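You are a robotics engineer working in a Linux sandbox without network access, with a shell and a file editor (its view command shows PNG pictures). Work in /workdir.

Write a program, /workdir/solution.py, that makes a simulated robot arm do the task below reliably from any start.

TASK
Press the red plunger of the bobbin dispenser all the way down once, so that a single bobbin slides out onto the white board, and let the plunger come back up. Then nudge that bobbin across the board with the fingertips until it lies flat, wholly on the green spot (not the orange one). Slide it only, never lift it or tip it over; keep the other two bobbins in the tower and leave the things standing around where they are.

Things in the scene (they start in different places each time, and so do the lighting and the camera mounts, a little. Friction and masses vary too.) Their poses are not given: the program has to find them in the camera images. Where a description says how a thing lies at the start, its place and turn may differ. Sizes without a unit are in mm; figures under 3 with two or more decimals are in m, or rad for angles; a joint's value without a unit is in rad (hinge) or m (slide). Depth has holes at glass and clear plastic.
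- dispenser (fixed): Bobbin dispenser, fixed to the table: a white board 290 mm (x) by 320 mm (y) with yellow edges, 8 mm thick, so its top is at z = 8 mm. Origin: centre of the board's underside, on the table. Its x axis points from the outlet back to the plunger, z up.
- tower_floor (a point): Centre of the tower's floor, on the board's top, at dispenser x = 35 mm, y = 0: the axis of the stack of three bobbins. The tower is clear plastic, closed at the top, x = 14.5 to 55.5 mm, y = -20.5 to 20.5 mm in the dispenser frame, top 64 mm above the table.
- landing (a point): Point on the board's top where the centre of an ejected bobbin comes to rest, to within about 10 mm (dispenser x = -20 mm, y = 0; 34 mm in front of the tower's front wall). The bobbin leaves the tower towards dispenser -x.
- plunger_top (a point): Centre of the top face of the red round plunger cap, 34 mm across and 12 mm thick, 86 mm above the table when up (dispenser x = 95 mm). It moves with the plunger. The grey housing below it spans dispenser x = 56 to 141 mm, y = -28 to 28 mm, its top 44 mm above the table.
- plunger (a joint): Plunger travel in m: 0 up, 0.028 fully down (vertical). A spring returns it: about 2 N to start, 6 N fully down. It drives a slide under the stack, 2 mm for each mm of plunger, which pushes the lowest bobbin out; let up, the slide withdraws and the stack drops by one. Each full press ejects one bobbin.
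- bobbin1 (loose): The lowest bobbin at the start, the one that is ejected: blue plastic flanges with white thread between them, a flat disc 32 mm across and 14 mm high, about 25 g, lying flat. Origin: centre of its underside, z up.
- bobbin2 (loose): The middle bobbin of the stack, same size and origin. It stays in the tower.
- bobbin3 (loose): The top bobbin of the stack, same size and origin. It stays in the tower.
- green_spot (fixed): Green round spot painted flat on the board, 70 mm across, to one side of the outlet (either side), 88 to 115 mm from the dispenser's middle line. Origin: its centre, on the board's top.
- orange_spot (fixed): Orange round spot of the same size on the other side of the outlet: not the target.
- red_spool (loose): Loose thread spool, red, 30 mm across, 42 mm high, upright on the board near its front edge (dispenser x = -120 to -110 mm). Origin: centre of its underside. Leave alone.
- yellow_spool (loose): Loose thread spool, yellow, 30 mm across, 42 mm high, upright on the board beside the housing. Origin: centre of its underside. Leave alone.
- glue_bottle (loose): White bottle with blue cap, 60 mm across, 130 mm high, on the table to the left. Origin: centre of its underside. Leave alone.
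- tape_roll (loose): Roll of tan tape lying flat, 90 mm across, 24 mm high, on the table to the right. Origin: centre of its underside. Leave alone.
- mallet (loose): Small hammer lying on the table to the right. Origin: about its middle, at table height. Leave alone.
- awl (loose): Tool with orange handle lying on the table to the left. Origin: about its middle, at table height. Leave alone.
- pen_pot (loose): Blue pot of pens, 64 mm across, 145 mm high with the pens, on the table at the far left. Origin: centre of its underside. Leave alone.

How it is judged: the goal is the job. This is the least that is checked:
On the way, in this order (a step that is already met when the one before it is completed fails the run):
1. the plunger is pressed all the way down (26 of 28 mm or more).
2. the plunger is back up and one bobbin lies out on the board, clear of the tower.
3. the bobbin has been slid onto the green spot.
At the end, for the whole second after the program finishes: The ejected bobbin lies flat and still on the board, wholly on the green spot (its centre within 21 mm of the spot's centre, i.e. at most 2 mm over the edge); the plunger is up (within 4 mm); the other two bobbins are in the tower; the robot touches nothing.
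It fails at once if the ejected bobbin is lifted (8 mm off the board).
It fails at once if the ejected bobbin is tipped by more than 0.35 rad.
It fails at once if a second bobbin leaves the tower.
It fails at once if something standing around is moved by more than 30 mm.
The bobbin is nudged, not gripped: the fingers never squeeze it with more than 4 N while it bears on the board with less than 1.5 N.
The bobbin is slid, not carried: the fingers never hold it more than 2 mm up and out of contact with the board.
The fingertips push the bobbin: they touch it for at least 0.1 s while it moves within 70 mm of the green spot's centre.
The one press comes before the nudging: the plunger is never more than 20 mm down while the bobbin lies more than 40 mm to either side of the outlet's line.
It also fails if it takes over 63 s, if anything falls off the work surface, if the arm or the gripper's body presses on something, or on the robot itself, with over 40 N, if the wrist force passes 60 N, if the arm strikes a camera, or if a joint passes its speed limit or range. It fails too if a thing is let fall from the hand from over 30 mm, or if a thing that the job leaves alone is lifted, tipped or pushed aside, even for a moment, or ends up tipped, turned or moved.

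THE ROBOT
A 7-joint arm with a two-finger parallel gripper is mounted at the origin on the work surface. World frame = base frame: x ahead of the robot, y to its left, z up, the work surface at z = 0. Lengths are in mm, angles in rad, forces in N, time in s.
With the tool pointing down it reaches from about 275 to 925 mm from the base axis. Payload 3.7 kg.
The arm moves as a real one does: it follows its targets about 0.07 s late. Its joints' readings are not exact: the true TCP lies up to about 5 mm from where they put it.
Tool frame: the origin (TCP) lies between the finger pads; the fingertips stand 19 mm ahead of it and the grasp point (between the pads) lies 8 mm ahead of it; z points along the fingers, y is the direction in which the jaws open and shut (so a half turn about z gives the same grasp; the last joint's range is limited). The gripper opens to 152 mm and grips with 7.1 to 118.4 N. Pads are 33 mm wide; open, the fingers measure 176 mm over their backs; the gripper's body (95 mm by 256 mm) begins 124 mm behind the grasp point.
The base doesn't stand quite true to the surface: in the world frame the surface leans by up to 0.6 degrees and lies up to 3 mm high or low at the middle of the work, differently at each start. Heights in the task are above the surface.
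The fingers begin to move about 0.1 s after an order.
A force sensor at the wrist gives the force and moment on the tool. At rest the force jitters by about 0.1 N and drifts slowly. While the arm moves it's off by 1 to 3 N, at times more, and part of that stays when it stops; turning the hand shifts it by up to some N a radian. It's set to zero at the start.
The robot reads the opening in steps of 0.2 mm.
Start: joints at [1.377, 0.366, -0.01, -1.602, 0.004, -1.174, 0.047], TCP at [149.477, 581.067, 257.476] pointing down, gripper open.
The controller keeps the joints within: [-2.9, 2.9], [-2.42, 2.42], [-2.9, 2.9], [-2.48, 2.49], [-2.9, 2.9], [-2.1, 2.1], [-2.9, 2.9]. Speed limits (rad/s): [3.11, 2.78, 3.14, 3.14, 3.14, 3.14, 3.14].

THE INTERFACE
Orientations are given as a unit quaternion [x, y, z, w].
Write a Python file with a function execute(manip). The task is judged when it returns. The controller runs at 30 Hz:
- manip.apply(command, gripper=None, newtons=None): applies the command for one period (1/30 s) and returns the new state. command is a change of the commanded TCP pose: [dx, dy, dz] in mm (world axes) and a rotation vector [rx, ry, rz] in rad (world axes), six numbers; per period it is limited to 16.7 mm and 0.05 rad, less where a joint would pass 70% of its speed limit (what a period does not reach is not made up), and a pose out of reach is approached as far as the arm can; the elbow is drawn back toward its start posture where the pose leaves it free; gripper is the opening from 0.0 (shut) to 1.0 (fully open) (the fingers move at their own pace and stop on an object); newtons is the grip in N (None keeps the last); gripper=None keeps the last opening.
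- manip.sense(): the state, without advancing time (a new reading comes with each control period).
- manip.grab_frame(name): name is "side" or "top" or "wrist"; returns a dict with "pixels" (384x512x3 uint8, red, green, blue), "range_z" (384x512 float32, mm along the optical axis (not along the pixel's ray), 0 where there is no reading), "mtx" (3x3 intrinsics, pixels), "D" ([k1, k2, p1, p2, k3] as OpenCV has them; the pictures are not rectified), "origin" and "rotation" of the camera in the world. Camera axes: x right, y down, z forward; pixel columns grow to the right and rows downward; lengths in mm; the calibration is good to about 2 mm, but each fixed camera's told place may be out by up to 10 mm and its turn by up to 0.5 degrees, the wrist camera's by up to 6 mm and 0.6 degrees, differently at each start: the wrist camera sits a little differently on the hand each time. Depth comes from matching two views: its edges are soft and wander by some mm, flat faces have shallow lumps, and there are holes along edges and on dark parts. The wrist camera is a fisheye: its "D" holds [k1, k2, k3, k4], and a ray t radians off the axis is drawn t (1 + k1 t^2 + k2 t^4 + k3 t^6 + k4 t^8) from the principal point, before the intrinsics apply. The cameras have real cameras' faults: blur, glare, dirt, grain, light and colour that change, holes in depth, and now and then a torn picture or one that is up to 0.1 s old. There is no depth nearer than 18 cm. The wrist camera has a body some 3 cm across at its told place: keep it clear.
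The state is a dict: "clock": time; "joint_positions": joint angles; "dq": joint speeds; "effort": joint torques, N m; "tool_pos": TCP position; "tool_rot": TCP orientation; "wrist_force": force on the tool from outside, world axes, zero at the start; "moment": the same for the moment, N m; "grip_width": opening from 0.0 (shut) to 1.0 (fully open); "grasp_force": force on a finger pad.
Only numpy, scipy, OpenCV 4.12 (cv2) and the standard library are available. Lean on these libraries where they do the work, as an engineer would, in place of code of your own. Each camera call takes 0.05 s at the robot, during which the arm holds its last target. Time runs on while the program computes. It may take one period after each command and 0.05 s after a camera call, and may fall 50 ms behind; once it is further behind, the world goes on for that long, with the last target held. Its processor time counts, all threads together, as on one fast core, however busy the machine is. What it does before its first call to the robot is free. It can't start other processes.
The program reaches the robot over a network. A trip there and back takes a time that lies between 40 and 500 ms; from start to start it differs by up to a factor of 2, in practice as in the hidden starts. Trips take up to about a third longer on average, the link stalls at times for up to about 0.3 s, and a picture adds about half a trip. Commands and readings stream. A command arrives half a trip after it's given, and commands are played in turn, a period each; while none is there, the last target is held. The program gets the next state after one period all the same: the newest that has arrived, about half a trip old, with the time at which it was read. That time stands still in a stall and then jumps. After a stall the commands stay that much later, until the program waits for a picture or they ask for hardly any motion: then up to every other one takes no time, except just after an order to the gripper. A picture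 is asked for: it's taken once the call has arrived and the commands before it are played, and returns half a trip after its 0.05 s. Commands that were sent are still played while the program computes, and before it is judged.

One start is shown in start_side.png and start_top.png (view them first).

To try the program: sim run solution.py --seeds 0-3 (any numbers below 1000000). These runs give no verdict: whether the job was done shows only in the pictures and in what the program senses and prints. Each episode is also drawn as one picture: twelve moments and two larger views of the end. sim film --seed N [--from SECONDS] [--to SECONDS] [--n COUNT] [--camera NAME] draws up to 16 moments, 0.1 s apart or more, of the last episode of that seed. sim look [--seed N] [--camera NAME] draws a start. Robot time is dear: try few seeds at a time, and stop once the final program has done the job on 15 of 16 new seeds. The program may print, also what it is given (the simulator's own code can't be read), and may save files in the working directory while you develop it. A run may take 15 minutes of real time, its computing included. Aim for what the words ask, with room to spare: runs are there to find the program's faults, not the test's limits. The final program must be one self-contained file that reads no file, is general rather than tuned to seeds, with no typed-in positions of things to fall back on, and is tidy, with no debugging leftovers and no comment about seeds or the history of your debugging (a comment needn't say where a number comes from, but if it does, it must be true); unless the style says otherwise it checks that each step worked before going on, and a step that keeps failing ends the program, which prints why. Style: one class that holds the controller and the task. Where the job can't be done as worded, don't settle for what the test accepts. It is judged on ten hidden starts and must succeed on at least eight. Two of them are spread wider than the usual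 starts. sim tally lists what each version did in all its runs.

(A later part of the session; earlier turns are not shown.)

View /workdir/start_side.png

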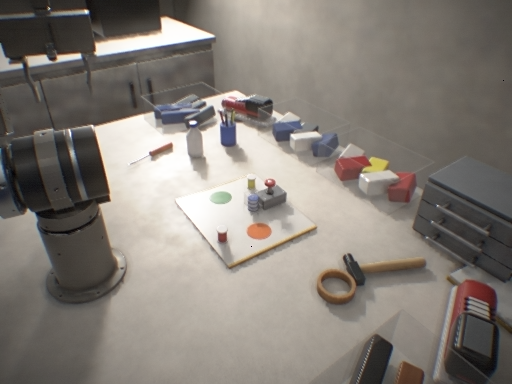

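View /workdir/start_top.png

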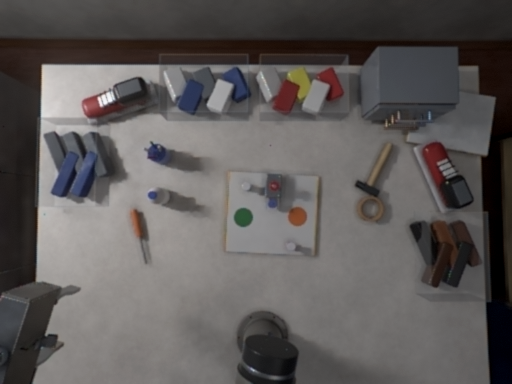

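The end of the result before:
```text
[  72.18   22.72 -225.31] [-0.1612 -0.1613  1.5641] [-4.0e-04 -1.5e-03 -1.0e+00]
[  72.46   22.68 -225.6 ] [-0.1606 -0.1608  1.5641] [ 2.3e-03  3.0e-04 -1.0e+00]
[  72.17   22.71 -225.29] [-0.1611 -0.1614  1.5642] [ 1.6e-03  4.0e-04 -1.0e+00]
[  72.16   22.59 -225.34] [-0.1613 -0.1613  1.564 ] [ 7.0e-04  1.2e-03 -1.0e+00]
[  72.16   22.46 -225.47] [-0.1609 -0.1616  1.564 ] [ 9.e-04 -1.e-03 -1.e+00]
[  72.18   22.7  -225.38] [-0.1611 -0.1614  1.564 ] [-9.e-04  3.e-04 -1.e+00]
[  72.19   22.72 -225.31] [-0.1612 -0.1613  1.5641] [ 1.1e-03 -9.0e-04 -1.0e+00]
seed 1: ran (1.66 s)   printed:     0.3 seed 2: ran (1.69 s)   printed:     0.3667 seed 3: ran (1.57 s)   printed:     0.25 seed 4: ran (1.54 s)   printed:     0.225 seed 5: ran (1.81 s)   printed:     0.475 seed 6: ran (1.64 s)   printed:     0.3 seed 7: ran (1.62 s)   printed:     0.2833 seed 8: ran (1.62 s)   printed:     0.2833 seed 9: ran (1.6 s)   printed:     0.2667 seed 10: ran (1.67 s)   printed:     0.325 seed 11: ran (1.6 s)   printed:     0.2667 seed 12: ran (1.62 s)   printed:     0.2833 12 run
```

```bash
cd /workdir; cat > solution.py <<'E'
"""Eject one bobbin from the dispenser and nudge it onto the green spot.

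The top camera finds the dispenser roughly and the wrist camera finds it closely.
The shut fingers press the plunger until the wrist feels its end stop. Then the
fingers, held a little apart, push the bobbin ahead of them with their two front
edges, which keep it centred without gripping it.

Units: mm, rad, N, s. A heading is the direction of the tool's x axis in the
table plane; the tool always points down.
"""
from collections import namedtuple

import cv2
import numpy as np
from scipy.spatial.transform import Rotation

RATE = 30.0

# A round coloured thing: its strongest colour channel, its radius, and the
# height of the middle of its outline above the table.
Disc = namedtuple("Disc", "name channel radius height")
SPOT = Disc("green spot", 1, 35.0, 8.0)
CAP = Disc("plunger cap", 0, 17.0, 81.0)
STACK = Disc("bobbin stack", 2, 16.0, 38.0)
BOBBIN = Disc("bobbin", 2, 16.0, 17.0)

# The dispenser: heights above the table and places along its x axis.
BOARD_TOP = 8.0
CAP_TOP = 86.0
STROKE = 28.0
CAP_X = 95.0
TOWER_X = 35.0
LANDING_X = -20.0
TOWER_HALF_WIDTH = 20.5

# The hand.
TIP_AHEAD = 19.0
PAD_HALF_WIDTH = 16.5
FULL_OPENING = 152.0
PUSH_GAP = 21.0
CRADLE = PAD_HALF_WIDTH + np.sqrt(BOBBIN.radius ** 2 - (PUSH_GAP / 2) ** 2)  # TCP to pushed bobbin

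# The way the job is done.
TRANSIT_Z = 230.0       # TCP height that clears the things standing on the table
HOVER_Z = 135.0         # TCP height that clears the dispenser
HEIGHT_DOUBT = 10.0     # how far the surface may be from where the arm takes it to be
STOP_FORCE = 10.0       # more than the plunger's spring gives: the end stop
TIP_CLEARANCE = 5.0     # fingertips over the board while pushing
RUN_UP = 14.0           # room behind the bobbin when the fingers come down
ON_SPOT = 10.0          # accepted distance between the centres of bobbin and spot
MIN_CONTRAST = 0.04
TRIES = 3


class BobbinTask:
    """Controller and task. A step that keeps failing raises RuntimeError."""

    def __init__(self, manip):
        self.manip = manip
        self.state = manip.sense()
        self.target = np.array(self.state["tool_pos"], float)
        self.target_rot = Rotation.from_quat(self.state["tool_rot"])
        self.delay = 0.0                    # from a command to the reading that shows it
        self.camera_offset = np.zeros(3)    # told place of the wrist camera, tool frame
        self.camera_fix = np.zeros(3)       # its true place less the told one, camera frame
        self.table_z = 0.0
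        self.cap = self.stack = self.spot = self.axis = None

    # ------------------------------------------------------------------ motion

    @staticmethod
    def facing(heading):
        return Rotation.from_euler("xz", [np.pi, heading])

    @staticmethod
    def unit(vector):
        return vector / np.linalg.norm(vector)

    def step(self, shift=(0, 0, 0), turn=(0, 0, 0), gap=None):
        """Move the commanded pose for one period."""
        opening = None if gap is None else gap / FULL_OPENING
        self.state = self.manip.apply(np.r_[shift, turn].astype(float), opening, 20.0)
        self.target = self.target + shift
        self.target_rot = Rotation.from_rotvec(turn) * self.target_rot

    def hold(self, seconds):
        """Stand still; returns the median TCP position and wrist force."""
        readings = []
        for _ in range(int(np.ceil(seconds * RATE))):
            self.step()
            readings.append([self.state["tool_pos"], self.state["wrist_force"]])
        return np.median(readings, axis=0)

    def settle(self):
        """Wait until the readings show the arm at rest after the last command."""
        until = self.state["clock"] + self.delay + 0.15
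        while self.state["clock"] < until or (
                np.abs(self.state["dq"]).max() > 0.03 and self.state["clock"] < until + 1.0):
            self.step()
        return self.hold(0.1)

    def move(self, xy, z, heading=None, speed=250.0, gap=None, stop=None):
        """Go smoothly along a line; returns False if stop() ended the move early."""
        shift = np.r_[xy, z] - self.target
        turn = np.zeros(3)
        if heading is not None:
            turn = (self.facing(heading) * self.target_rot.inv()).as_rotvec()
        seconds = np.pi / 2 * max(np.linalg.norm(shift) / speed, np.linalg.norm(turn) / 1.4, 0.2)
        progress = (1 - np.cos(np.linspace(0, np.pi, int(seconds * RATE) + 2))) / 2
        for share in np.diff(progress):
            self.step(shift * share, turn * share, gap)
            gap = None
            if stop is not None and stop():
                return False
        return True

    def move_guarded(self, xy, z, speed, limit=8.0):
        """Move from rest; returns False if the hand met something firm on the way."""
        rest = self.hold(0.1)[1]
        return self.move(xy, z, speed=speed,
                         stop=lambda: np.linalg.norm(self.state["wrist_force"] - rest) > limit)

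    def rise(self):
        self.move(self.target[:2], max(self.target[2], self.table_z + HOVER_Z))

    # ------------------------------------------------------------------ vision

    def picture(self, camera):
        """A frame with its rotation as a matrix and its place corrected."""
        frame = dict(self.manip.grab_frame(camera), fisheye=camera == "wrist")
        frame["rotation"] = Rotation.from_quat(frame["rotation"]).as_matrix()
        if frame["fisheye"]:
            frame["origin"] = frame["origin"] + frame["rotation"] @ self.camera_fix
        return frame

    @staticmethod
    def plan_view(frame, corner, cell, size):
        """The picture drawn on the level plane through corner: columns along x, rows along y."""
        to_ray = frame["rotation"].T @ np.column_stack(
            [(cell, 0, 0), (0, cell, 0), corner - frame["origin"]])
        lens = cv2.fisheye if frame["fisheye"] else cv2
        maps = lens.initUndistortRectifyMap(
            np.asarray(frame["mtx"], float), np.asarray(frame["D"], float),
            np.linalg.inv(to_ray), np.eye(3), (size, size), cv2.CV_32FC1)
        return cv2.remap(frame["pixels"], *maps, cv2.INTER_LINEAR).astype(np.float32)

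    def find(self, frame, disc, near, within):
        """World x, y of the disc, at most `within` from `near`; None if it is not seen."""
        cell = max(1.0, within / 150)
        half = int((within + 2 * disc.radius) / cell)
        corner = np.r_[np.asarray(near) - half * cell, self.table_z + disc.height]
        view = self.plan_view(frame, corner, cell, 2 * half + 1)

        light = view.sum(axis=2)
        view /= np.median(view[light >= np.percentile(light, 70)], axis=0) + 1
        own = view[..., disc.channel]
        tint = (own - np.delete(view, disc.channel, axis=2).max(axis=2)) / (own + 0.2)
        tint = cv2.GaussianBlur(np.maximum(tint, 0), (0, 0), 1.0)

        radius = disc.radius / cell
        reach = int(1.4 * radius)
        spread = np.hypot(*np.mgrid[-reach:reach + 1, -reach:reach + 1])
        inside, around = spread <= radius, (spread > radius) & (spread <= reach)
        contrast = cv2.filter2D(tint, -1, inside / inside.sum() - around / around.sum())
        rows, cols = np.indices(tint.shape)
        allowed = np.hypot(cols - half, rows - half) * cell <= within
        _, best, _, peak = cv2.minMaxLoc(contrast, allowed.astype(np.uint8))
        if best < MIN_CONTRAST:
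            return None

        spread = np.hypot(cols - peak[0], rows - peak[1]) / radius
        level = (np.median(tint[spread < 0.9]) + np.median(tint[abs(spread - 1.5) < 0.2])) / 2
        blob = ((tint > level) & (spread < 1.5)).astype(np.uint8)
        outlines = cv2.findContours(blob, cv2.RETR_EXTERNAL, cv2.CHAIN_APPROX_SIMPLE)[0]
        if not outlines:
            return None
        shape = cv2.moments(cv2.convexHull(max(outlines, key=cv2.contourArea)))
        if not 0.75 < np.sqrt(shape["m00"] / np.pi) / radius < 1.3:
            return None
        return corner[:2] + cell * np.array([shape["m10"], shape["m01"]]) / shape["m00"]

    def look(self, camera, *searches):
        """Places for searches of (disc, near, within) on which two pictures agree, or None."""
        earlier = []
        for _ in range(5):
            frame = self.picture(camera)
            places = [self.find(frame, *search) for search in searches]
            if all(place is not None for place in places):
                places = np.array(places)
                for other in earlier:
                    if np.abs(places - other).max() < 2.5:
                        return (places + other) / 2
                earlier.append(places)
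            self.step()
        return None

    def locate(self, camera, *searches):
        """As look(), for things that must be there."""
        places = self.look(camera, *searches)
        if places is None:
            names = ", ".join(search[0].name for search in searches)
            raise RuntimeError(f"the {camera} camera does not show all of: {names}")
        return places

    def view_from_above(self, point, heading, z=HOVER_Z, **options):
        """Bring the wrist camera over a point."""
        xy = point - self.facing(heading).apply(self.camera_offset)[:2]
        self.move(xy, self.table_z + z, heading, **options)

    # -------------------------------------------------------------------- task

    @property
    def yaw(self):
        return np.arctan2(self.axis[1], self.axis[0])

    @property
    def push_heading(self):
        """Square to the dispenser's middle line, towards the green spot's side."""
        left = np.array([-self.axis[1], self.axis[0]])
        return self.yaw + np.copysign(np.pi / 2, left @ (self.spot - self.cap))

    def survey(self):
        """Find the dispenser roughly, and time the link."""
        self.spot, = self.locate("top", (SPOT, (550.0, 0.0), 500.0))
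        self.stack, = self.locate("top", (STACK, self.spot, 170.0))
        self.cap, = self.locate("top", (CAP, self.stack, CAP_X - TOWER_X + 12))
        self.axis = self.unit(self.cap - self.stack)

        clocks = []
        for _ in range(4):
            frame = self.picture("wrist")
            clocks.append(self.manip.sense()["clock"])
        self.delay = (np.median(np.diff(clocks)) - 0.05) / 1.5 + 0.07
        self.camera_offset = self.target_rot.inv().apply(frame["origin"] - self.target)

    def inspect(self):
        """Find the dispenser closely, from two views half a turn apart.

        The error in the wrist camera's mounting turns with the hand, so it is
        half the difference between the two views.
        """
        middle = (self.cap + self.stack) / 2
        searches = (CAP, self.cap, 35.0), (STACK, self.stack, 35.0)
        away = 2 * self.yaw - self.push_heading
        self.view_from_above(middle, max(away, self.yaw), TRANSIT_Z, speed=450.0, gap=0.0)
        self.view_from_above(middle, away)
        self.settle()
        first = self.locate("wrist", *searches)
        self.view_from_above(middle, self.yaw)
        self.view_from_above(middle, self.push_heading)
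        self.settle()
        second = self.locate("wrist", *searches)

        error = np.r_[(first - second).mean(axis=0) / 2, 0.0]
        self.cap, self.stack = (first + second) / 2
        spacing = np.linalg.norm(self.cap - self.stack)
        if np.linalg.norm(error) > 18 or abs(spacing - (CAP_X - TOWER_X)) > 8:
            raise RuntimeError("the wrist camera's views do not fit the dispenser's shape")
        self.axis = self.unit(self.cap - self.stack)
        self.camera_fix = self.picture("wrist")["rotation"].T @ error
        self.spot, = self.locate("wrist", (SPOT, self.spot, 35.0))

    def press(self):
        """Press the plunger to its end stop, which also gives the table's height, and let go."""
        bottom = CAP_TOP - STROKE + TIP_AHEAD
        clear = CAP_TOP + TIP_AHEAD + HEIGHT_DOUBT + 3
        self.move(self.cap, clear)
        rest = self.settle()[1]

        def stopped():
            return self.state["wrist_force"][2] - rest[2] > STOP_FORCE

        self.move(self.cap, bottom + HEIGHT_DOUBT, speed=25.0, stop=stopped)
        creep = min(6.0, 1.0 / self.delay)
        while True:
            if self.target[2] < bottom - HEIGHT_DOUBT - 5:
                raise RuntimeError("the plunger's end stop was not felt")
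            self.step((0, 0, -creep / RATE))
            if stopped():
                place, force = self.settle()
                if force[2] - rest[2] > STOP_FORCE:
                    break
        self.move(self.cap, clear, speed=45.0)
        if abs(place[2] - bottom) > HEIGHT_DOUBT + 2:
            raise RuntimeError("the press ended at a height where the end stop cannot be")
        self.table_z = place[2] - bottom

    def find_bobbin(self, near, within):
        """Look down on the ejected bobbin; also renews the spot's place."""
        self.view_from_above(near, self.push_heading, gap=PUSH_GAP)
        self.settle()
        bobbin, self.spot = self.locate("wrist", (BOBBIN, near, within), (SPOT, self.spot, 15.0))
        return bobbin

    def nudge(self, bobbin):
        """Come down behind the bobbin, push it towards the spot and withdraw."""
        heading = self.push_heading
        ahead = np.array([np.cos(heading), np.sin(heading)])
        low = self.table_z + BOARD_TOP + TIP_CLEARANCE + TIP_AHEAD
        start = bobbin - (CRADLE + RUN_UP) * ahead
        self.move(start, self.table_z + HOVER_Z, heading)
        self.settle()
        self.move_guarded(start, low, 70.0)
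        self.settle()
        self.move_guarded(bobbin + (30 - CRADLE) * ahead, low, 45.0)
        self.settle()
        bobbin, spot = self.locate("wrist", (BOBBIN, bobbin + 30 * ahead, 25), (SPOT, self.spot, 15.0))
        self.move_guarded(self.target[:2] + spot - bobbin, low, 45.0)
        self.settle()
        self.move(self.target[:2] - RUN_UP * ahead, low, speed=50.0)
        self.rise()

    def run(self):
        self.survey()
        self.inspect()
        self.press()
        bobbin = self.find_bobbin(self.cap + (LANDING_X - CAP_X) * self.axis, 25.0)
        self.nudge(bobbin)
        bobbin = self.find_bobbin(self.spot, 40.0)
        print(bobbin - self.spot)


def execute(manip):
    try:
        BobbinTask(manip).run()
    except RuntimeError as reason:
        print(f"Stopped: {reason}")
E
cat > devtail.py <<'E'

import pickle
_exec = execute
class _M:
    def __init__(s,m): s.m=m; s.log=[]; s.frames=[]; s.cmd=np.array(m.sense()['tool_pos'],float)
    def sense(s): return s.m.sense()
    def apply(s,c,g=None,n=None):
        st=s.m.apply(c,g,n); s.cmd=s.cmd+c[:3]
        s.log.append(np.r_[st['clock'],s.cmd,st['tool_pos'],st['wrist_force'],np.abs(st['dq']).max(),st['grasp_force'],st['grip_width']*152,st['joint_positions']]); return st
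    def grab_frame(s,n):
        f=s.m.grab_frame(n); s.frames.append((n,s.m.sense(),f)); return f
_look=BobbinTask.look
_T=[]
def _l(self,cam,*se):
    _T[:]=[self]; n=len(self.manip.frames)
    r=_look(self,cam,*se); st=self.manip.sense()
    t=''
    if r is not None and se[0][0] is BOBBIN:
        A=np.array([self.axis,[-self.axis[1],self.axis[0]]])
        t='disp %s tool %s'%(((r-self.cap)@A.T+[95,0]).round(1).tolist(), Rotation.from_quat(st['tool_rot']).inv().apply(np.r_[r[0]-st['tool_pos'][:2],0])[:2].round(1))
    print('%.1f'%st['clock'],cam,[x[0].name for x in se],'n',len(self.manip.frames)-n,None if r is None else r.round(1).tolist(),t)
    return r
BobbinTask.look=_l
def execute(m):
    M=_M(m)
    try: _exec(M)
    finally:
        t=_T[0]; k=int(abs(M.frames[0][2]['origin'][0])*1000)
        print('id',k,'delay %.2f table %.1f yaw %.2f'%(t.delay,t.table_z,t.yaw if t.axis is not None else 9),'fix',t.camera_fix.round(1),'off',t.camera_offset.round(1))
        pickle.dump(dict(log=np.array(M.log),frames=M.frames,fix=t.camera_fix,tz=t.table_z),open('/workdir/d/r%d.pkl'%k,'wb'))
E
cat > t_top.py <<'E'
import glob,pickle,numpy as np,cv2,time
from solution import *
class M:
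    def __init__(s,o): s.o=o
    def sense(s): return dict(tool_pos=np.zeros(3),tool_rot=[0,0,0,1])
    def grab_frame(s,n): return s.o[n]
ims=[]
for p in sorted(glob.glob('d/p*.pkl')):
    t=BobbinTask(M(pickle.load(open(p,'rb')))); f=t.picture('top'); t0=time.process_time()
    g=t.find(f,SPOT,(550,0),500); dt=time.process_time()-t0
    s=t.find(f,STACK,g,170); c=None if s is None else t.find(f,CAP,s,72)
    ims.append(t.plan_view(f,np.r_[(g if s is None else s)-190,30],1,380)[...,::-1])
    if c is None: print(p,g,s,c); continue
    a=t.unit(c-s); print(p,s.round(),'sp %.1f yaw %.2f'%(np.linalg.norm(c-s),np.arctan2(a[1],a[0])),(np.array([a,[-a[1],a[0]]])@(g-c)+[95,0]).round(),round(dt,3))
cv2.imwrite('d/m.png',np.vstack([np.hstack(ims[i:i+4]) for i in (0,4,8)]))
E
python3 t_top.py
```

View /workdir/d/m.png

```text
d/p420539.pkl [543.  30.] sp 57.6 yaw -0.18 [  1. 111.] 0.048
d/p432485.pkl [575. -15.] sp 58.1 yaw -0.11 [-31. 109.] 0.041
d/p439632.pkl [623.  -8.] sp 58.5 yaw -0.29 [-15. -94.] 0.039
d/p440712.pkl [533. -22.] sp 60.3 yaw 0.31 [-26. -94.] 0.038
d/p441946.pkl [527. 170.] sp 58.0 yaw -0.22 [-17. 114.] 0.037
d/p442728.pkl [553.  77.] sp 58.7 yaw -0.16 [-21. 101.] 0.035
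d/p443217.pkl [623.  25.] sp 57.6 yaw 0.07 [-12. 103.] 0.034
d/p445621.pkl [ 591. -120.] sp 58.8 yaw 0.06 [-25. 106.] 0.035
d/p453135.pkl [528. -60.] sp 58.9 yaw -0.35 [ -20. -115.] 0.042
d/p453801.pkl [560.  45.] sp 57.1 yaw 0.20 [ -11. -107.] 0.038
d/p468712.pkl [486. 106.] sp 58.3 yaw 0.24 [-16. -87.] 0.037
d/p476689.pkl [558. -32.] sp 57.0 yaw -0.03 [-21.  93.] 0.038
d/p478145.pkl [586.  -4.] sp 59.1 yaw -0.03 [ -25. -101.] 0.041
[ WARN:0@1.733] global loadsave.cpp:1063 imwrite_ Unsupported depth image for selected encoder is fallbacked to CV_8U.
```

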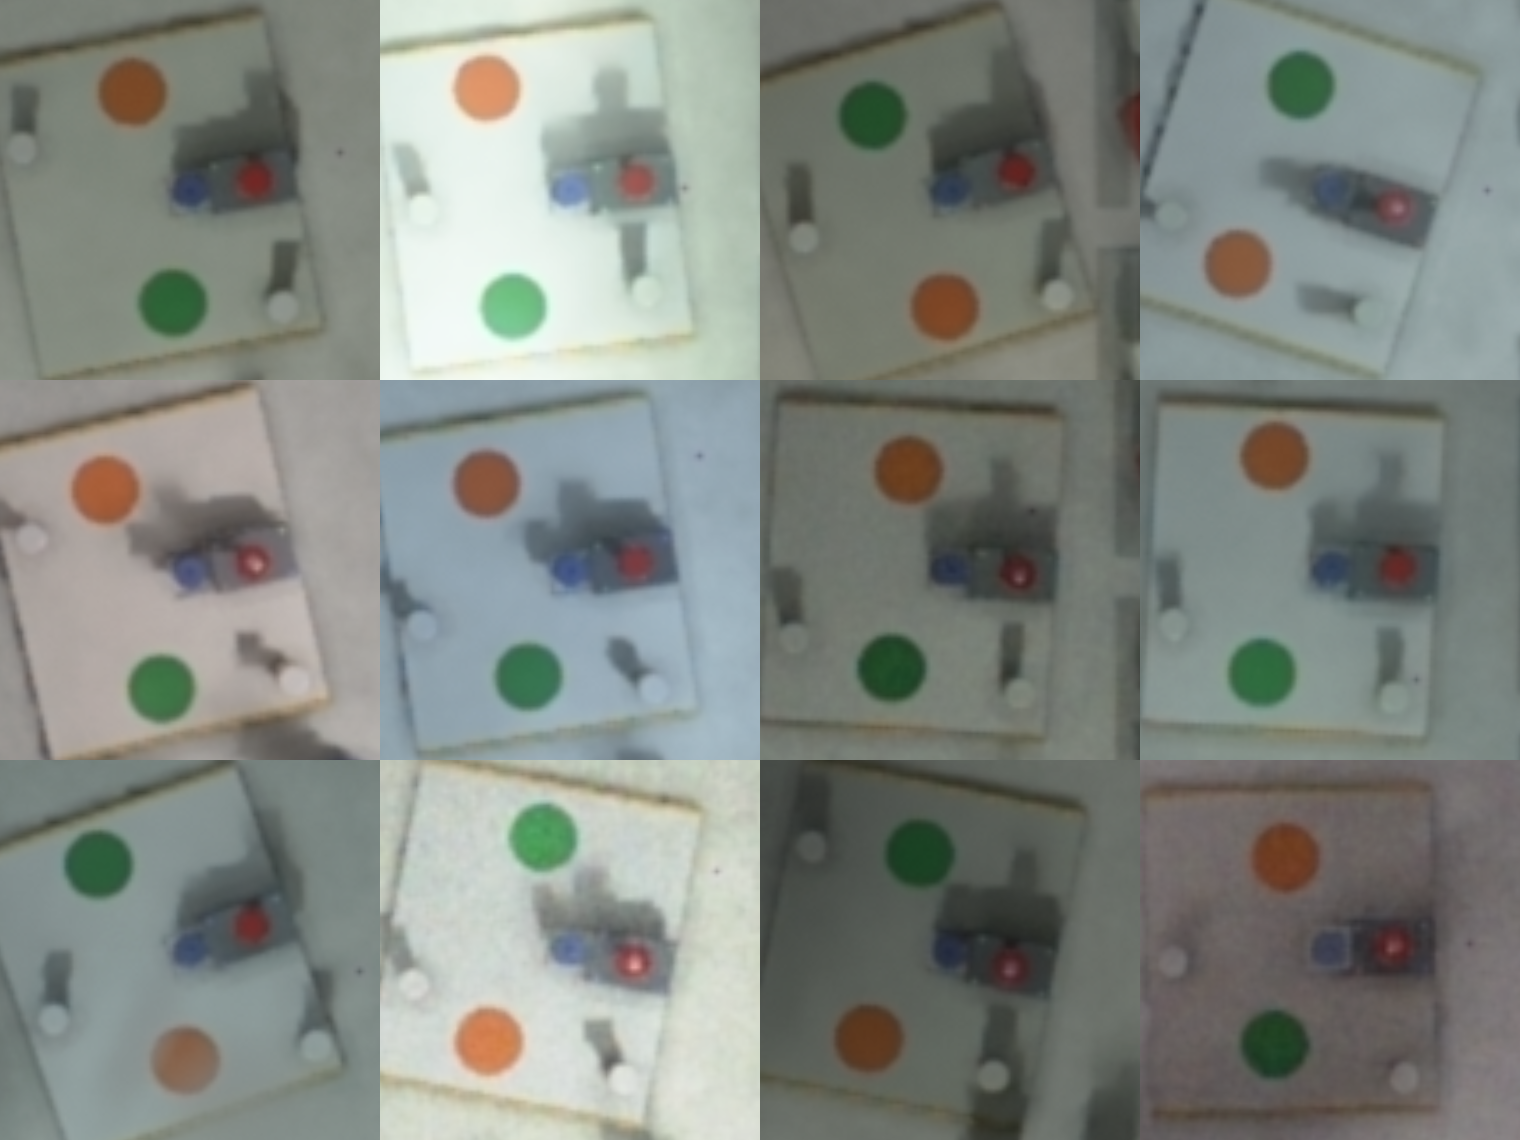

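```bash
cd /workdir; cat solution.py devtail.py > dev.py; sim run dev.py --seeds 0; python3 -c "
import pickle,numpy as np
np.set_printoptions(suppress=True,linewidth=200,precision=2)
L=pickle.load(open('d/r453135.pkl','rb'))['log']
for r in L[::6]:
  if r[3]<136: print('%.2f'%r[0],r[1:4].round(1),(r[4:7]-r[1:4]).round(1),r[7:10].round(1),r[10:13].round(2))
"
```

```text
seed 0: ran (33.81 s, 0.05 s of it while the program computed)
  peaks (forces smoothed over 0.04 s; joint_speed as a share of its limit): {'wrist_N': 48.64, 'joint_speed': 0.46}
  printed:
    0.3 top ['green spot'] n 2 [[436.2, -148.4]] 
    0.6 top ['bobbin stack'] n 2 [[527.7, -59.5]] 
    0.9 top ['plunger cap'] n 2 [[583.0, -79.7]] 
    6.5 wrist ['plunger cap', 'bobbin stack'] n 2 [[578.4, -82.4], [519.6, -63.1]] 
    11.8 wrist ['plunger cap', 'bobbin stack'] n 2 [[582.8, -74.0], [525.2, -55.1]] 
    12.2 wrist ['green spot'] n 2 [[433.7, -151.1]] 
    20.7 wrist ['bobbin', 'green spot'] n 2 [[470.6, -40.6], [436.3, -149.5]] disp [[-21.2, 1.5], [-19.9, -112.7]] tool [71.1 25. ]
    26.8 wrist ['bobbin', 'green spot'] n 2 [[460.5, -66.8], [434.8, -148.2]] disp [[-22.7, -26.6], [-21.7, -111.9]] tool [26.3  1.3]
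    32.4 wrist ['bobbin', 'green spot'] n 2 [[435.7, -150.2], [434.2, -148.5]] disp [[-20.3, -113.6], [-22.2, -112.4]] tool [75.1 23.9]
    [ 1.44375145 -1.75203645]
    id 453135 delay 0.12 table 2.7 yaw -0.32 fix [ 1.  -4.6 -1. ] off [  72.2   22.7 -225.3]
seed 0 drawn, picture: /workdir/pics/film_15_0.png
1 run
4.93 [ 509.3 -129.6  135. ] [ 1.3 -0.1  1.5] [ 0.   0.5 -1.3] [0.08 0.   0.48]
5.13 [ 509.3 -129.6  135. ] [ 0.7  2.1 -1.6] [-0.2  0.8 -0.4] [0.07 0.   0.48]
5.33 [ 509.3 -129.6  135. ] [ 0.1  1.2 -0.9] [-0.  -0.  -0.1] [0.06 0.   0.48]
5.53 [ 509.3 -129.6  135. ] [0.3 0.7 0.5] [ 0.1 -0.1 -0.1] [0.06 0.   0.48]
5.73 [ 509.3 -129.6  135. ] [0.2 0.5 0.7] [ 0.1 -0.   0.1] [0.06 0.   0.48]
5.93 [ 509.3 -129.6  135. ] [0.2 0.5 0.7] [ 0.1  0.1 -0.1] [0.06 0.   0.48]
6.13 [ 509.3 -129.6  135. ] [0.2 0.4 0.7] [-0.   0.  -0.1] [0.05 0.   0.48]
6.58 [ 509.2 -128.8  135. ] [ 0.5 -0.4  0.7] [-0.  0. -0.] [0.03 0.   0.48]
6.78 [ 508.3 -122.3  135. ] [ 0.1 -5.8  0.4] [-1.2 -1.6 -0.1] [0.46 0.   0.48]
6.98 [ 506.7 -110.   135. ] [  1.2 -11.3   0.7] [ 0.2 -0.9  0.2] [0.91 0.   0.48]
7.18 [504.5 -93.6 135. ] [  1.9 -13.9   1.9] [0.  0.  0.3] [1.24 0.   0.48]
7.38 [502.1 -75.  135. ] [  2.9 -14.6   4.3] [ 0.3 -0.2  0.1] [1.43 0.   0.48]
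7.58 [499.7 -56.6 135. ] [  3.5 -13.9   5.8] [ 1.  -0.4 -0.4] [1.43 0.   0.48]
7.78 [497.6 -40.8 135. ] [  3.5 -11.9   5.4] [ 0.7  0.  -0.2] [1.27 0.   0.48]
7.98 [496.1 -29.4 135. ] [ 3.4 -8.9  5.3] [-0.1 -0.7 -0.1] [0.96 0.   0.48]
8.18 [495.3 -23.9 135. ] [ 2.7 -5.   5.1] [ 0.4 -0.5  0.1] [0.53 0.   0.48]
8.38 [496.8 -23.3 135. ] [-0.9 -2.6  3.6] [-0.1 -1.6  0.3] [0.15 0.   0.48]
8.57 [504.3 -22.3 135. ] [-8.   1.8  1.8] [ 0.5 -0.6 -0. ] [0.5  0.   0.48]
8.78 [517.4 -20.6 135. ] [-11.3  -0.1   0.2] [ 1.1 -0.6  0.1] [0.89 0.   0.48]
8.97 [534.4 -18.4 135. ] [-14.3  -2.5  -0.2] [ 0.  -1.8  0.6] [1.14 0.   0.48]
9.18 [553.1 -15.9 135. ] [-14.5  -3.   -0.4] [ 0.1 -1.5  0.1] [1.29 0.   0.48]
9.38 [571.2 -13.5 135. ] [-13.9  -3.2  -0.6] [-0.1 -1.5  0.3] [1.28 0.   0.48]
9.58 [586.4 -11.5 135. ] [-12.6  -3.6  -1.1] [ 1.4 -1.5 -0.1] [0.62 0.   0.48]
9.78 [596.9 -10.1 135. ] [-11.2  -3.2  -0.6] [-0.  -1.5  0.1] [0.9  0.   0.48]
9.98 [601.3  -9.5 135. ] [-6.  -1.7 -0.1] [-0.7 -1.3 -0.2] [0.53 0.   0.48]
10.18 [601.4  -9.5 135. ] [-2.9  1.1 -1.7] [-0.2 -1.   0.3] [0.16 0.   0.48]
10.39 [601.4  -9.5 135. ] [-1.9  1.2 -2.8] [-0.3 -1.1 -0.4] [0.16 0.   0.48]
10.58 [601.4  -9.5 135. ] [1.3 1.  1.5] [-0.5 -1.4  0.3] [0.14 0.   0.48]
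10.78 [601.4  -9.5 135. ] [2.3 0.7 2. ] [-0.7 -1.5  0. ] [0.14 0.   0.48]
10.98 [601.4  -9.5 135. ] [0.8 0.5 1.1] [-0.3 -1.2 -0.1] [0.13 0.   0.48]
11.18 [601.4  -9.5 135. ] [0.4 0.5 0.8] [-0.4 -1.2 -0.2] [0.12 0.   0.48]
11.38 [601.4  -9.5 135. ] [0.2 0.4 0.8] [-0.5 -1.3 -0.1] [0.11 0.   0.48]
12.27 [599.1 -17.  133.1] [2.  8.  2.7] [-0.6 -0.7 -0.1] [0.02 0.   0.48]
12.47 [586.5 -58.7 122.8] [ 9.2 30.7  7.6] [-0.3  1.5  0.5] [0.39 0.   0.48]
12.67 [580.6 -78.2 118. ] [1.4 5.7 2.5] [-1.7 -4.  -0.7] [0.31 0.   0.48]
12.87 [580.6 -78.2 118. ] [ 0.  -0.8  0.7] [-0.3 -1.2  0. ] [0.1  0.   0.48]
13.07 [580.6 -78.2 118. ] [0.6 1.6 0.8] [-0.2 -1.2  0.1] [0.07 0.   0.48]
13.27 [580.6 -78.2 118. ] [0.3 1.  0.7] [-0.4 -1.3 -0. ] [0.07 0.   0.48]
13.47 [580.6 -78.2 118. ] [0.2 0.6 0.7] [-0.5 -1.3  0. ] [0.06 0.   0.48]
13.67 [580.6 -78.2 118. ] [0.2 0.4 0.7] [-0.4 -1.3 -0. ] [0.06 0.   0.48]
13.87 [580.6 -78.2 118. ] [0.2 0.4 0.7] [-0.5 -1.4  0. ] [0.06 0.   0.48]
14.07 [580.6 -78.2 117.9] [0.2 0.4 0.8] [-0.5 -1.3  0.1] [0.05 0.   0.48]
14.27 [580.6 -78.2 116.6] [0.2 0.4 1.7] [-0.6 -1.5  0.2] [0.05 0.   0.48]
14.47 [580.6 -78.2 113.9] [0.3 0.4 2.7] [-0.3 -1.4  0.2] [0.05 0.   0.48]
14.67 [580.6 -78.2 110. ] [0.6 0.4 4.3] [-0.4 -1.4  0. ] [0.05 0.   0.48]
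14.88 [580.6 -78.2 105.4] [1.2 0.4 6.4] [-0.3 -1.4 -0. ] [0.05 0.   0.48]
15.07 [580.6 -78.2 100.4] [1.4 0.4 6.9] [-0.1 -0.8  3.8] [0.06 1.65 0.48]
15.27 [580.6 -78.2  95.7] [1.5 0.5 4.6] [ 2.2 -0.8  3.5] [0.05 1.76 0.48]
15.47 [580.6 -78.2  91.7] [1.3 0.5 3.4] [ 3.4 -0.8  3.9] [0.04 1.95 0.48]
15.67 [580.6 -78.2  88.7] [0.8 0.4 2.5] [ 4.3 -0.7  4.2] [0.03 2.19 0.48]
15.87 [580.6 -78.2  87.2] [0.5 0.4 1.5] [ 4.1 -0.5  4.5] [0.03 2.3  0.48]
16.07 [580.6 -78.2  86.4] [0.3 0.4 1.2] [ 4.3 -0.7  4.8] [0.03 2.36 0.48]
16.27 [580.6 -78.2  85.2] [0.3 0.4 1.5] [ 4.3 -0.8  5. ] [0.02 2.43 0.48]
16.40 [580.6 -78.2  84. ] [0.3 0.4 2.1] [ 4.  -0.8  5. ] [0.02 2.47 0.48]
16.67 [580.6 -78.2  82.8] [0.3 0.4 2.1] [ 4.2 -0.4  5.4] [0.02 2.57 0.48]
16.87 [580.6 -78.2  81.6] [0.4 0.4 1.7] [ 4.7 -0.6  5.3] [0.02 2.67 0.48]
17.07 [580.6 -78.2  80.4] [0.4 0.4 1.7] [ 4.6 -0.8  5.6] [0.02 2.75 0.48]
17.27 [580.6 -78.2  79.2] [0.4 0.5 1.7] [ 4.5 -0.6  5.8] [0.02 2.84 0.48]
17.46 [580.6 -78.2  78.2] [0.4 0.4 1.7] [ 3.1  0.2 14.4] [0.02 7.29 0.48]
17.67 [580.6 -78.2  78.2] [0.4 0.4 1.6] [ 0.9  1.2 25.9] [ 0.01 12.92  0.48]
17.87 [580.6 -78.2  78.3] [0.4 0.4 1.4] [-1.8  2.5 35.8] [ 0.01 17.87  0.48]
18.07 [580.6 -78.2  80.9] [ 0.5  0.4 -1.4] [-4.9  3.9 44.8] [ 0.01 22.33  0.48]
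18.27 [580.6 -78.2  86.9] [ 0.5  0.4 -7.4] [-2.5  4.2 47. ] [ 0.02 23.53  0.48]
18.38 [580.6 -78.2  95.1] [  0.4   0.5 -15.2] [ 4.6  0.9 19.3] [0.02 9.6  0.48]
18.67 [580.6 -78.2 104. ] [ -5.6   0.5 -17.3] [ 2.1 -1.6  2.2] [0.14 1.86 0.48]
18.87 [580.6 -78.2 111.6] [ -5.    0.4 -10.9] [-2.7 -1.   1.6] [0.09 0.88 0.48]
19.07 [580.6 -78.2 116.6] [-0.7  0.5 -5.2] [-0.4 -1.4 -0. ] [0.06 0.   0.48]
19.27 [580.3 -77.7 118.1] [ 0.3  0.1 -1. ] [-0.6 -1.2 -0. ] [0.04 0.   0.48]
19.47 [566.8 -57.6 122.2] [ 14.1 -20.   -3.2] [-0.5 -1.1 -0.8] [0.04 0.   0.48]
19.68 [541.4 -19.6 129.8] [ 27.1 -41.9  -5.7] [-0.2 -2.5 -1. ] [ 0.32  0.   20.22]
21.75 [483.9  -0.1 135.1] [-1.4  0.5  2.8] [-1.1 -0.8  0. ] [ 0.02  0.   21.02]
21.95 [483.9  -0.1 129.1] [2.2 1.  7.9] [-0.3 -0.8  0.5] [ 0.07  0.   21.02]
22.15 [483.9  -0.1 120.1] [3.9 0.5 9.1] [-0.1 -1.2 -0.1] [ 0.1   0.   21.02]
22.34 [483.9  -0.1 108.5] [ 0.6  0.3 11.9] [-0.4 -1.1 -0.7] [ 0.01  0.   21.02]
22.55 [483.9  -0.1  95.4] [ 1.3  0.4 20.9] [-0.3 -1.1  0.2] [ 0.14  0.   21.02]
22.74 [483.9  -0.1  81.6] [ 0.2  0.3 21.6] [-0.5 -1.4  0.4] [ 0.16  0.   21.02]
22.95 [483.9  -0.1  68.1] [-0.  -0.7 20.8] [-0.7 -1.   0.1] [ 0.16  0.   21.02]
23.15 [483.9  -0.1  55.9] [-0.1 -1.5 19.3] [-0.4 -1.   0. ] [ 0.16  0.   21.02]
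23.35 [483.9  -0.1  45.9] [-0.  -1.  16.3] [-0.2 -1.1  0. ] [ 0.15  0.   21.02]
23.55 [483.9  -0.1  38.8] [ 0.1  0.1 12.2] [-0.1 -1.1  0. ] [ 0.12  0.   21.02]
23.75 [483.9  -0.1  35.1] [0.1 0.3 7.3] [-0.6 -1.1  0. ] [ 0.08  0.   21.02]
23.95 [483.9  -0.1  34.7] [0.1 0.4 2.4] [-0.1 -1.2 -0.3] [ 0.04  0.   21.02]
24.06 [483.9  -0.1  34.7] [0.2 0.5 1. ] [-0.3 -1.2 -0.4] [ 0.02  0.   21.02]
24.35 [483.9  -0.1  34.7] [0.1 0.8 0.5] [-0.2 -1.3 -0.1] [ 0.01  0.   21.02]
24.50 [483.9  -0.2  34.7] [0.1 1.  0.5] [-0.3 -1.4 -0. ] [ 0.01  0.   21.02]
24.75 [483.1  -2.4  34.7] [0.7 2.7 0.6] [-0.6 -1.2 -0. ] [ 0.02  0.   21.02]
24.95 [481.4  -7.6  34.7] [2.1 6.2 0.8] [-0.3 -1.2 -0.1] [ 0.05  0.   21.02]
25.15 [479.1 -14.9  34.7] [ 1.9  8.3 -0.2] [-0.5 -1.2 -0. ] [ 0.08  0.   21.02]
25.35 [476.3 -23.1  34.7] [ 1.2  7.4 -1.4] [-0.7 -1.1  0.2] [ 0.09  0.08 21.02]
25.55 [473.7 -31.1  34.7] [ 0.6  6.3 -2. ] [-0.3 -1.4 -0.5] [ 0.09  0.04 21.02]
25.75 [471.7 -37.5  34.7] [ 1.3  4.9 -0. ] [-0.5 -1.1  0.5] [ 0.08  0.04 21.02]
25.78 [470.4 -41.2  34.7] [2.3 7.5 0.2] [-0.3 -1.   0.1] [ 0.07  0.04 21.02]
26.15 [470.2 -42.   34.7] [1.4 2.6 0.8] [-0.2 -1.4 -0.2] [ 0.04  0.04 21.02]
26.35 [470.2 -42.   34.7] [-0.   0.5  0.7] [-0.3 -1.4 -0. ] [ 0.01  0.06 21.02]
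26.81 [470.2 -42.   34.7] [-0.3 -0.2  0.7] [-0.4 -1.4 -0.1] [ 0.    0.03 21.02]
26.92 [470.1 -42.4  34.7] [-0.1  0.2  0.7] [-0.4 -1.3 -0.1] [ 0.    0.02 21.02]
27.20 [469.4 -44.4  34.7] [0.5 2.3 0.7] [-0.5 -1.4 -0.1] [ 0.    0.01 21.02]
27.40 [468.2 -48.1  34.7] [1.5 5.4 0.8] [-0.3 -1.3 -0.1] [ 0.02  0.04 21.02]
27.60 [466.6 -53.4  34.7] [3.1 9.9 0.8] [-0.3 -0.6  0. ] [ 0.04  0.04 21.02]
27.80 [464.5 -59.9  34.7] [ 5.1 11.5  0.7] [ 0.1 -0.8  0.3] [ 0.07  0.06 21.02]
28.00 [462.2 -67.4  34.7] [ 3.8 11.9  0.3] [-0.3 -1.1  0. ] [ 0.07  0.05 21.02]
28.20 [459.6 -75.6  34.7] [ 4.3 13.1  0.8] [-0.5 -1.  -0.3] [ 0.09  0.04 21.02]
28.40 [456.9 -84.1  34.7] [ 4.5 13.8  0.8] [-0.3 -1.1  0.3] [ 0.09  0.05 21.02]
28.42 [454.3 -92.5  34.7] [ 6.9 21.5  0.8] [-0.7 -1.1  0.3] [ 0.09  0.05 21.02]
28.80 [ 451.8 -100.5   34.7] [ 4.9 15.2  0.7] [-0.1 -0.6  0. ] [ 0.08  0.04 21.02]
29.00 [ 449.5 -107.7   34.7] [ 4.6 14.5  0.7] [ 0.1 -1.2  0.2] [ 0.1   0.04 21.02]
29.20 [ 447.6 -113.8   34.7] [ 4.2 13.   0.7] [-0.3 -1.3  0. ] [ 0.09  0.05 21.02]
29.40 [ 446.1 -118.6   34.7] [ 3.2 10.1  0.7] [-0.6 -1.3 -0. ] [ 0.07  0.04 21.02]
29.60 [ 445.1 -121.8   34.7] [2.4 7.5 0.7] [-0.6 -1.  -0.4] [ 0.06  0.04 21.02]
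29.80 [ 444.6 -123.3   34.7] [1.5 4.6 0.7] [-0.4 -0.9  0. ] [ 0.05  0.04 21.02]
30.00 [ 444.6 -123.3   34.7] [0.6 1.5 0.7] [-0.3 -1.6 -0.1] [ 0.03  0.04 21.02]
30.15 [ 444.6 -123.3   34.7] [0.2 0.4 0.7] [-0.4 -1.3  0.1] [ 0.01  0.04 21.02]
30.40 [ 445.4 -120.8   34.7] [-0.8 -2.4  0.8] [-0.1 -1.  -0. ] [ 0.01  0.04 21.02]
30.60 [ 448.1 -112.5   34.7] [ -3.6 -10.8   0.8] [-0.3 -2.3 -0. ] [ 0.08  0.03 21.02]
30.80 [ 448.9 -110.    37.2] [-2.4 -5.6 -1.7] [-0.4 -1.   0. ] [ 0.12  0.   21.02]
30.99 [ 448.9 -110.    70.3] [ -0.9   0.6 -34.7] [ 0.6 -1.  -1.5] [ 0.03  0.   21.02]
31.20 [ 448.9 -110.   116.4] [ -4.2   3.  -55.1] [-0.5 -1.1 -1. ] [ 0.53  0.   21.02]
```

View /workdir/pics/film_15_0.png

```bash
cd /workdir; cat > show.py <<'E'
import sys,pickle,numpy as np,cv2
from scipy.spatial.transform import Rotation as R
rows=[]
for k in sys.argv[1:]:
    o=pickle.load(open('d/r%s.pkl'%k,'rb')); ims=[]; last=None
    for n,s,f in o['frames']:
        if n!='wrist' or s['tool_pos'][2]>200: continue
        if last is not None and np.linalg.norm(s['tool_pos']-last)<8: continue
        last=s['tool_pos']
        im=cv2.resize(f['pixels'][110:225,195:315,::-1],None,fx=3,fy=3,interpolation=cv2.INTER_CUBIC)
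        g=s['grip_width']*76; C=R.from_quat(f['rotation'])
        P=C.inv().apply(R.from_quat(s['tool_rot']).apply([[16.5,y,19] for y in(-g-12,-g,g,g+12)])+s['tool_pos']-f['origin'])-o['fix']
        for u,v in cv2.fisheye.projectPoints(P[None],np.zeros(3),np.zeros(3),f['mtx'],f['D'])[0][0]: cv2.circle(im,(int((u-194.5)*3),int((v-109.5)*3)),1,(255,0,255),-1)
        ims.append(im)
    ims=(ims[:4]+ims[4:][-1:]+[0*ims[0]]*5)[:5]; rows.append(np.hstack(ims))
cv2.imwrite('d/w.png',np.vstack(rows))
E
python3 show.py 453135; python3 -c "
import pickle,numpy as np,cv2
from scipy.spatial.transform import Rotation as R
np.set_printoptions(suppress=True,linewidth=200,precision=2)
o=pickle.load(open('d/r453135.pkl','rb'));L=o['log']
print(L[(L[:,0]>17.2)&(L[:,0]<17.6)][:,[0,3,6,9]])
for n,s,f in o['frames'][10:]:
  C=R.from_quat(f['rotation']);O=f['origin']+C.apply(o['fix']);r=[]
  for p in ([580.6,-78.2,88],[434,-149,10],[520,-140,10]):
    P=C.inv().apply(np.array(p)-O);u,v=cv2.fisheye.projectPoints(P[None,None],np.zeros(3),np.zeros(3),f['mtx'],f['D'])[0][0,0].round().astype(int)
    d=f['range_z'][v-2:v+3,u-2:u+3]; r+=[(d>0).sum(),(O+C.apply(P/P[2]*np.median(d[d>0])))[2]]
  print(round(s['clock'],1),np.array(r))
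"
```

View /workdir/d/w.png

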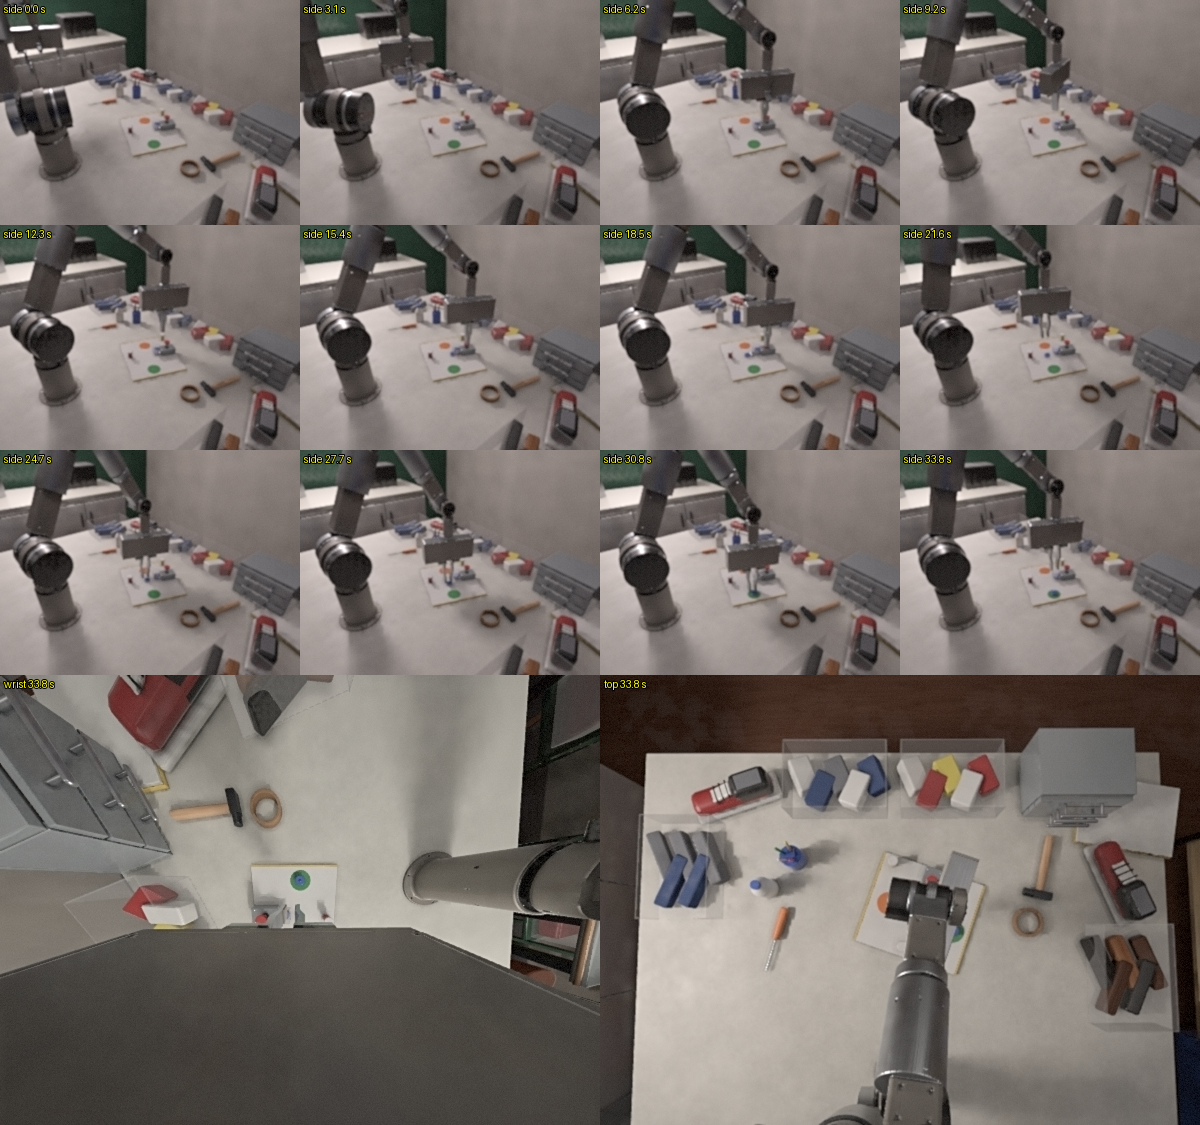

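```text
[[17.23 79.4  81.09  5.8 ]
 [17.27 79.2  80.9   5.75]
 [17.3  79.   80.7   5.71]
 [17.34 78.8  80.45  5.7 ]
 [17.37 78.6  80.31  5.75]
 [17.4  78.4  80.11  5.89]
 [17.43 78.2  79.99 12.03]
 [17.46 78.2  79.94 14.44]
 [17.5  78.2  79.91 16.72]
 [17.53 78.2  79.88 18.45]
 [17.57 78.2  79.85 20.42]]
6.3 [25.   91.96  0.     nan 22.   15.22]
6.5 [25.   92.16  0.     nan 22.   14.33]
11.6 [25.   92.56 25.   12.7  25.   12.98]
11.8 [25.   92.05 25.   13.03 20.   13.02]
11.9 [25.   91.59 25.   13.13 10.   12.54]
12.0 [25.   91.81 25.   12.14  0.     nan]
12.2 [25.   92.18 25.   12.3  25.   13.04]
20.6 [25.   92.7  24.   12.07 24.   14.55]
20.7 [25.   93.67 25.   13.15 25.   14.56]
26.6 [ 0.     nan 25.   14.14  4.   14.04]
26.8 [ 0.     nan 25.   13.94  3.   13.67]
32.3 [ 0.     nan 25.   26.14 25.   15.65]
32.4 [ 0.     nan 25.   27.97 25.   14.53]
numpy/_core/fromnumeric.py:3860: RuntimeWarning: Mean of empty slice.
  return _methods._mean(a, axis=axis, dtype=dtype,
numpy/_core/_methods.py:144: RuntimeWarning: invalid value encountered in divide
  ret = ret.dtype.type(ret / rcount)
```

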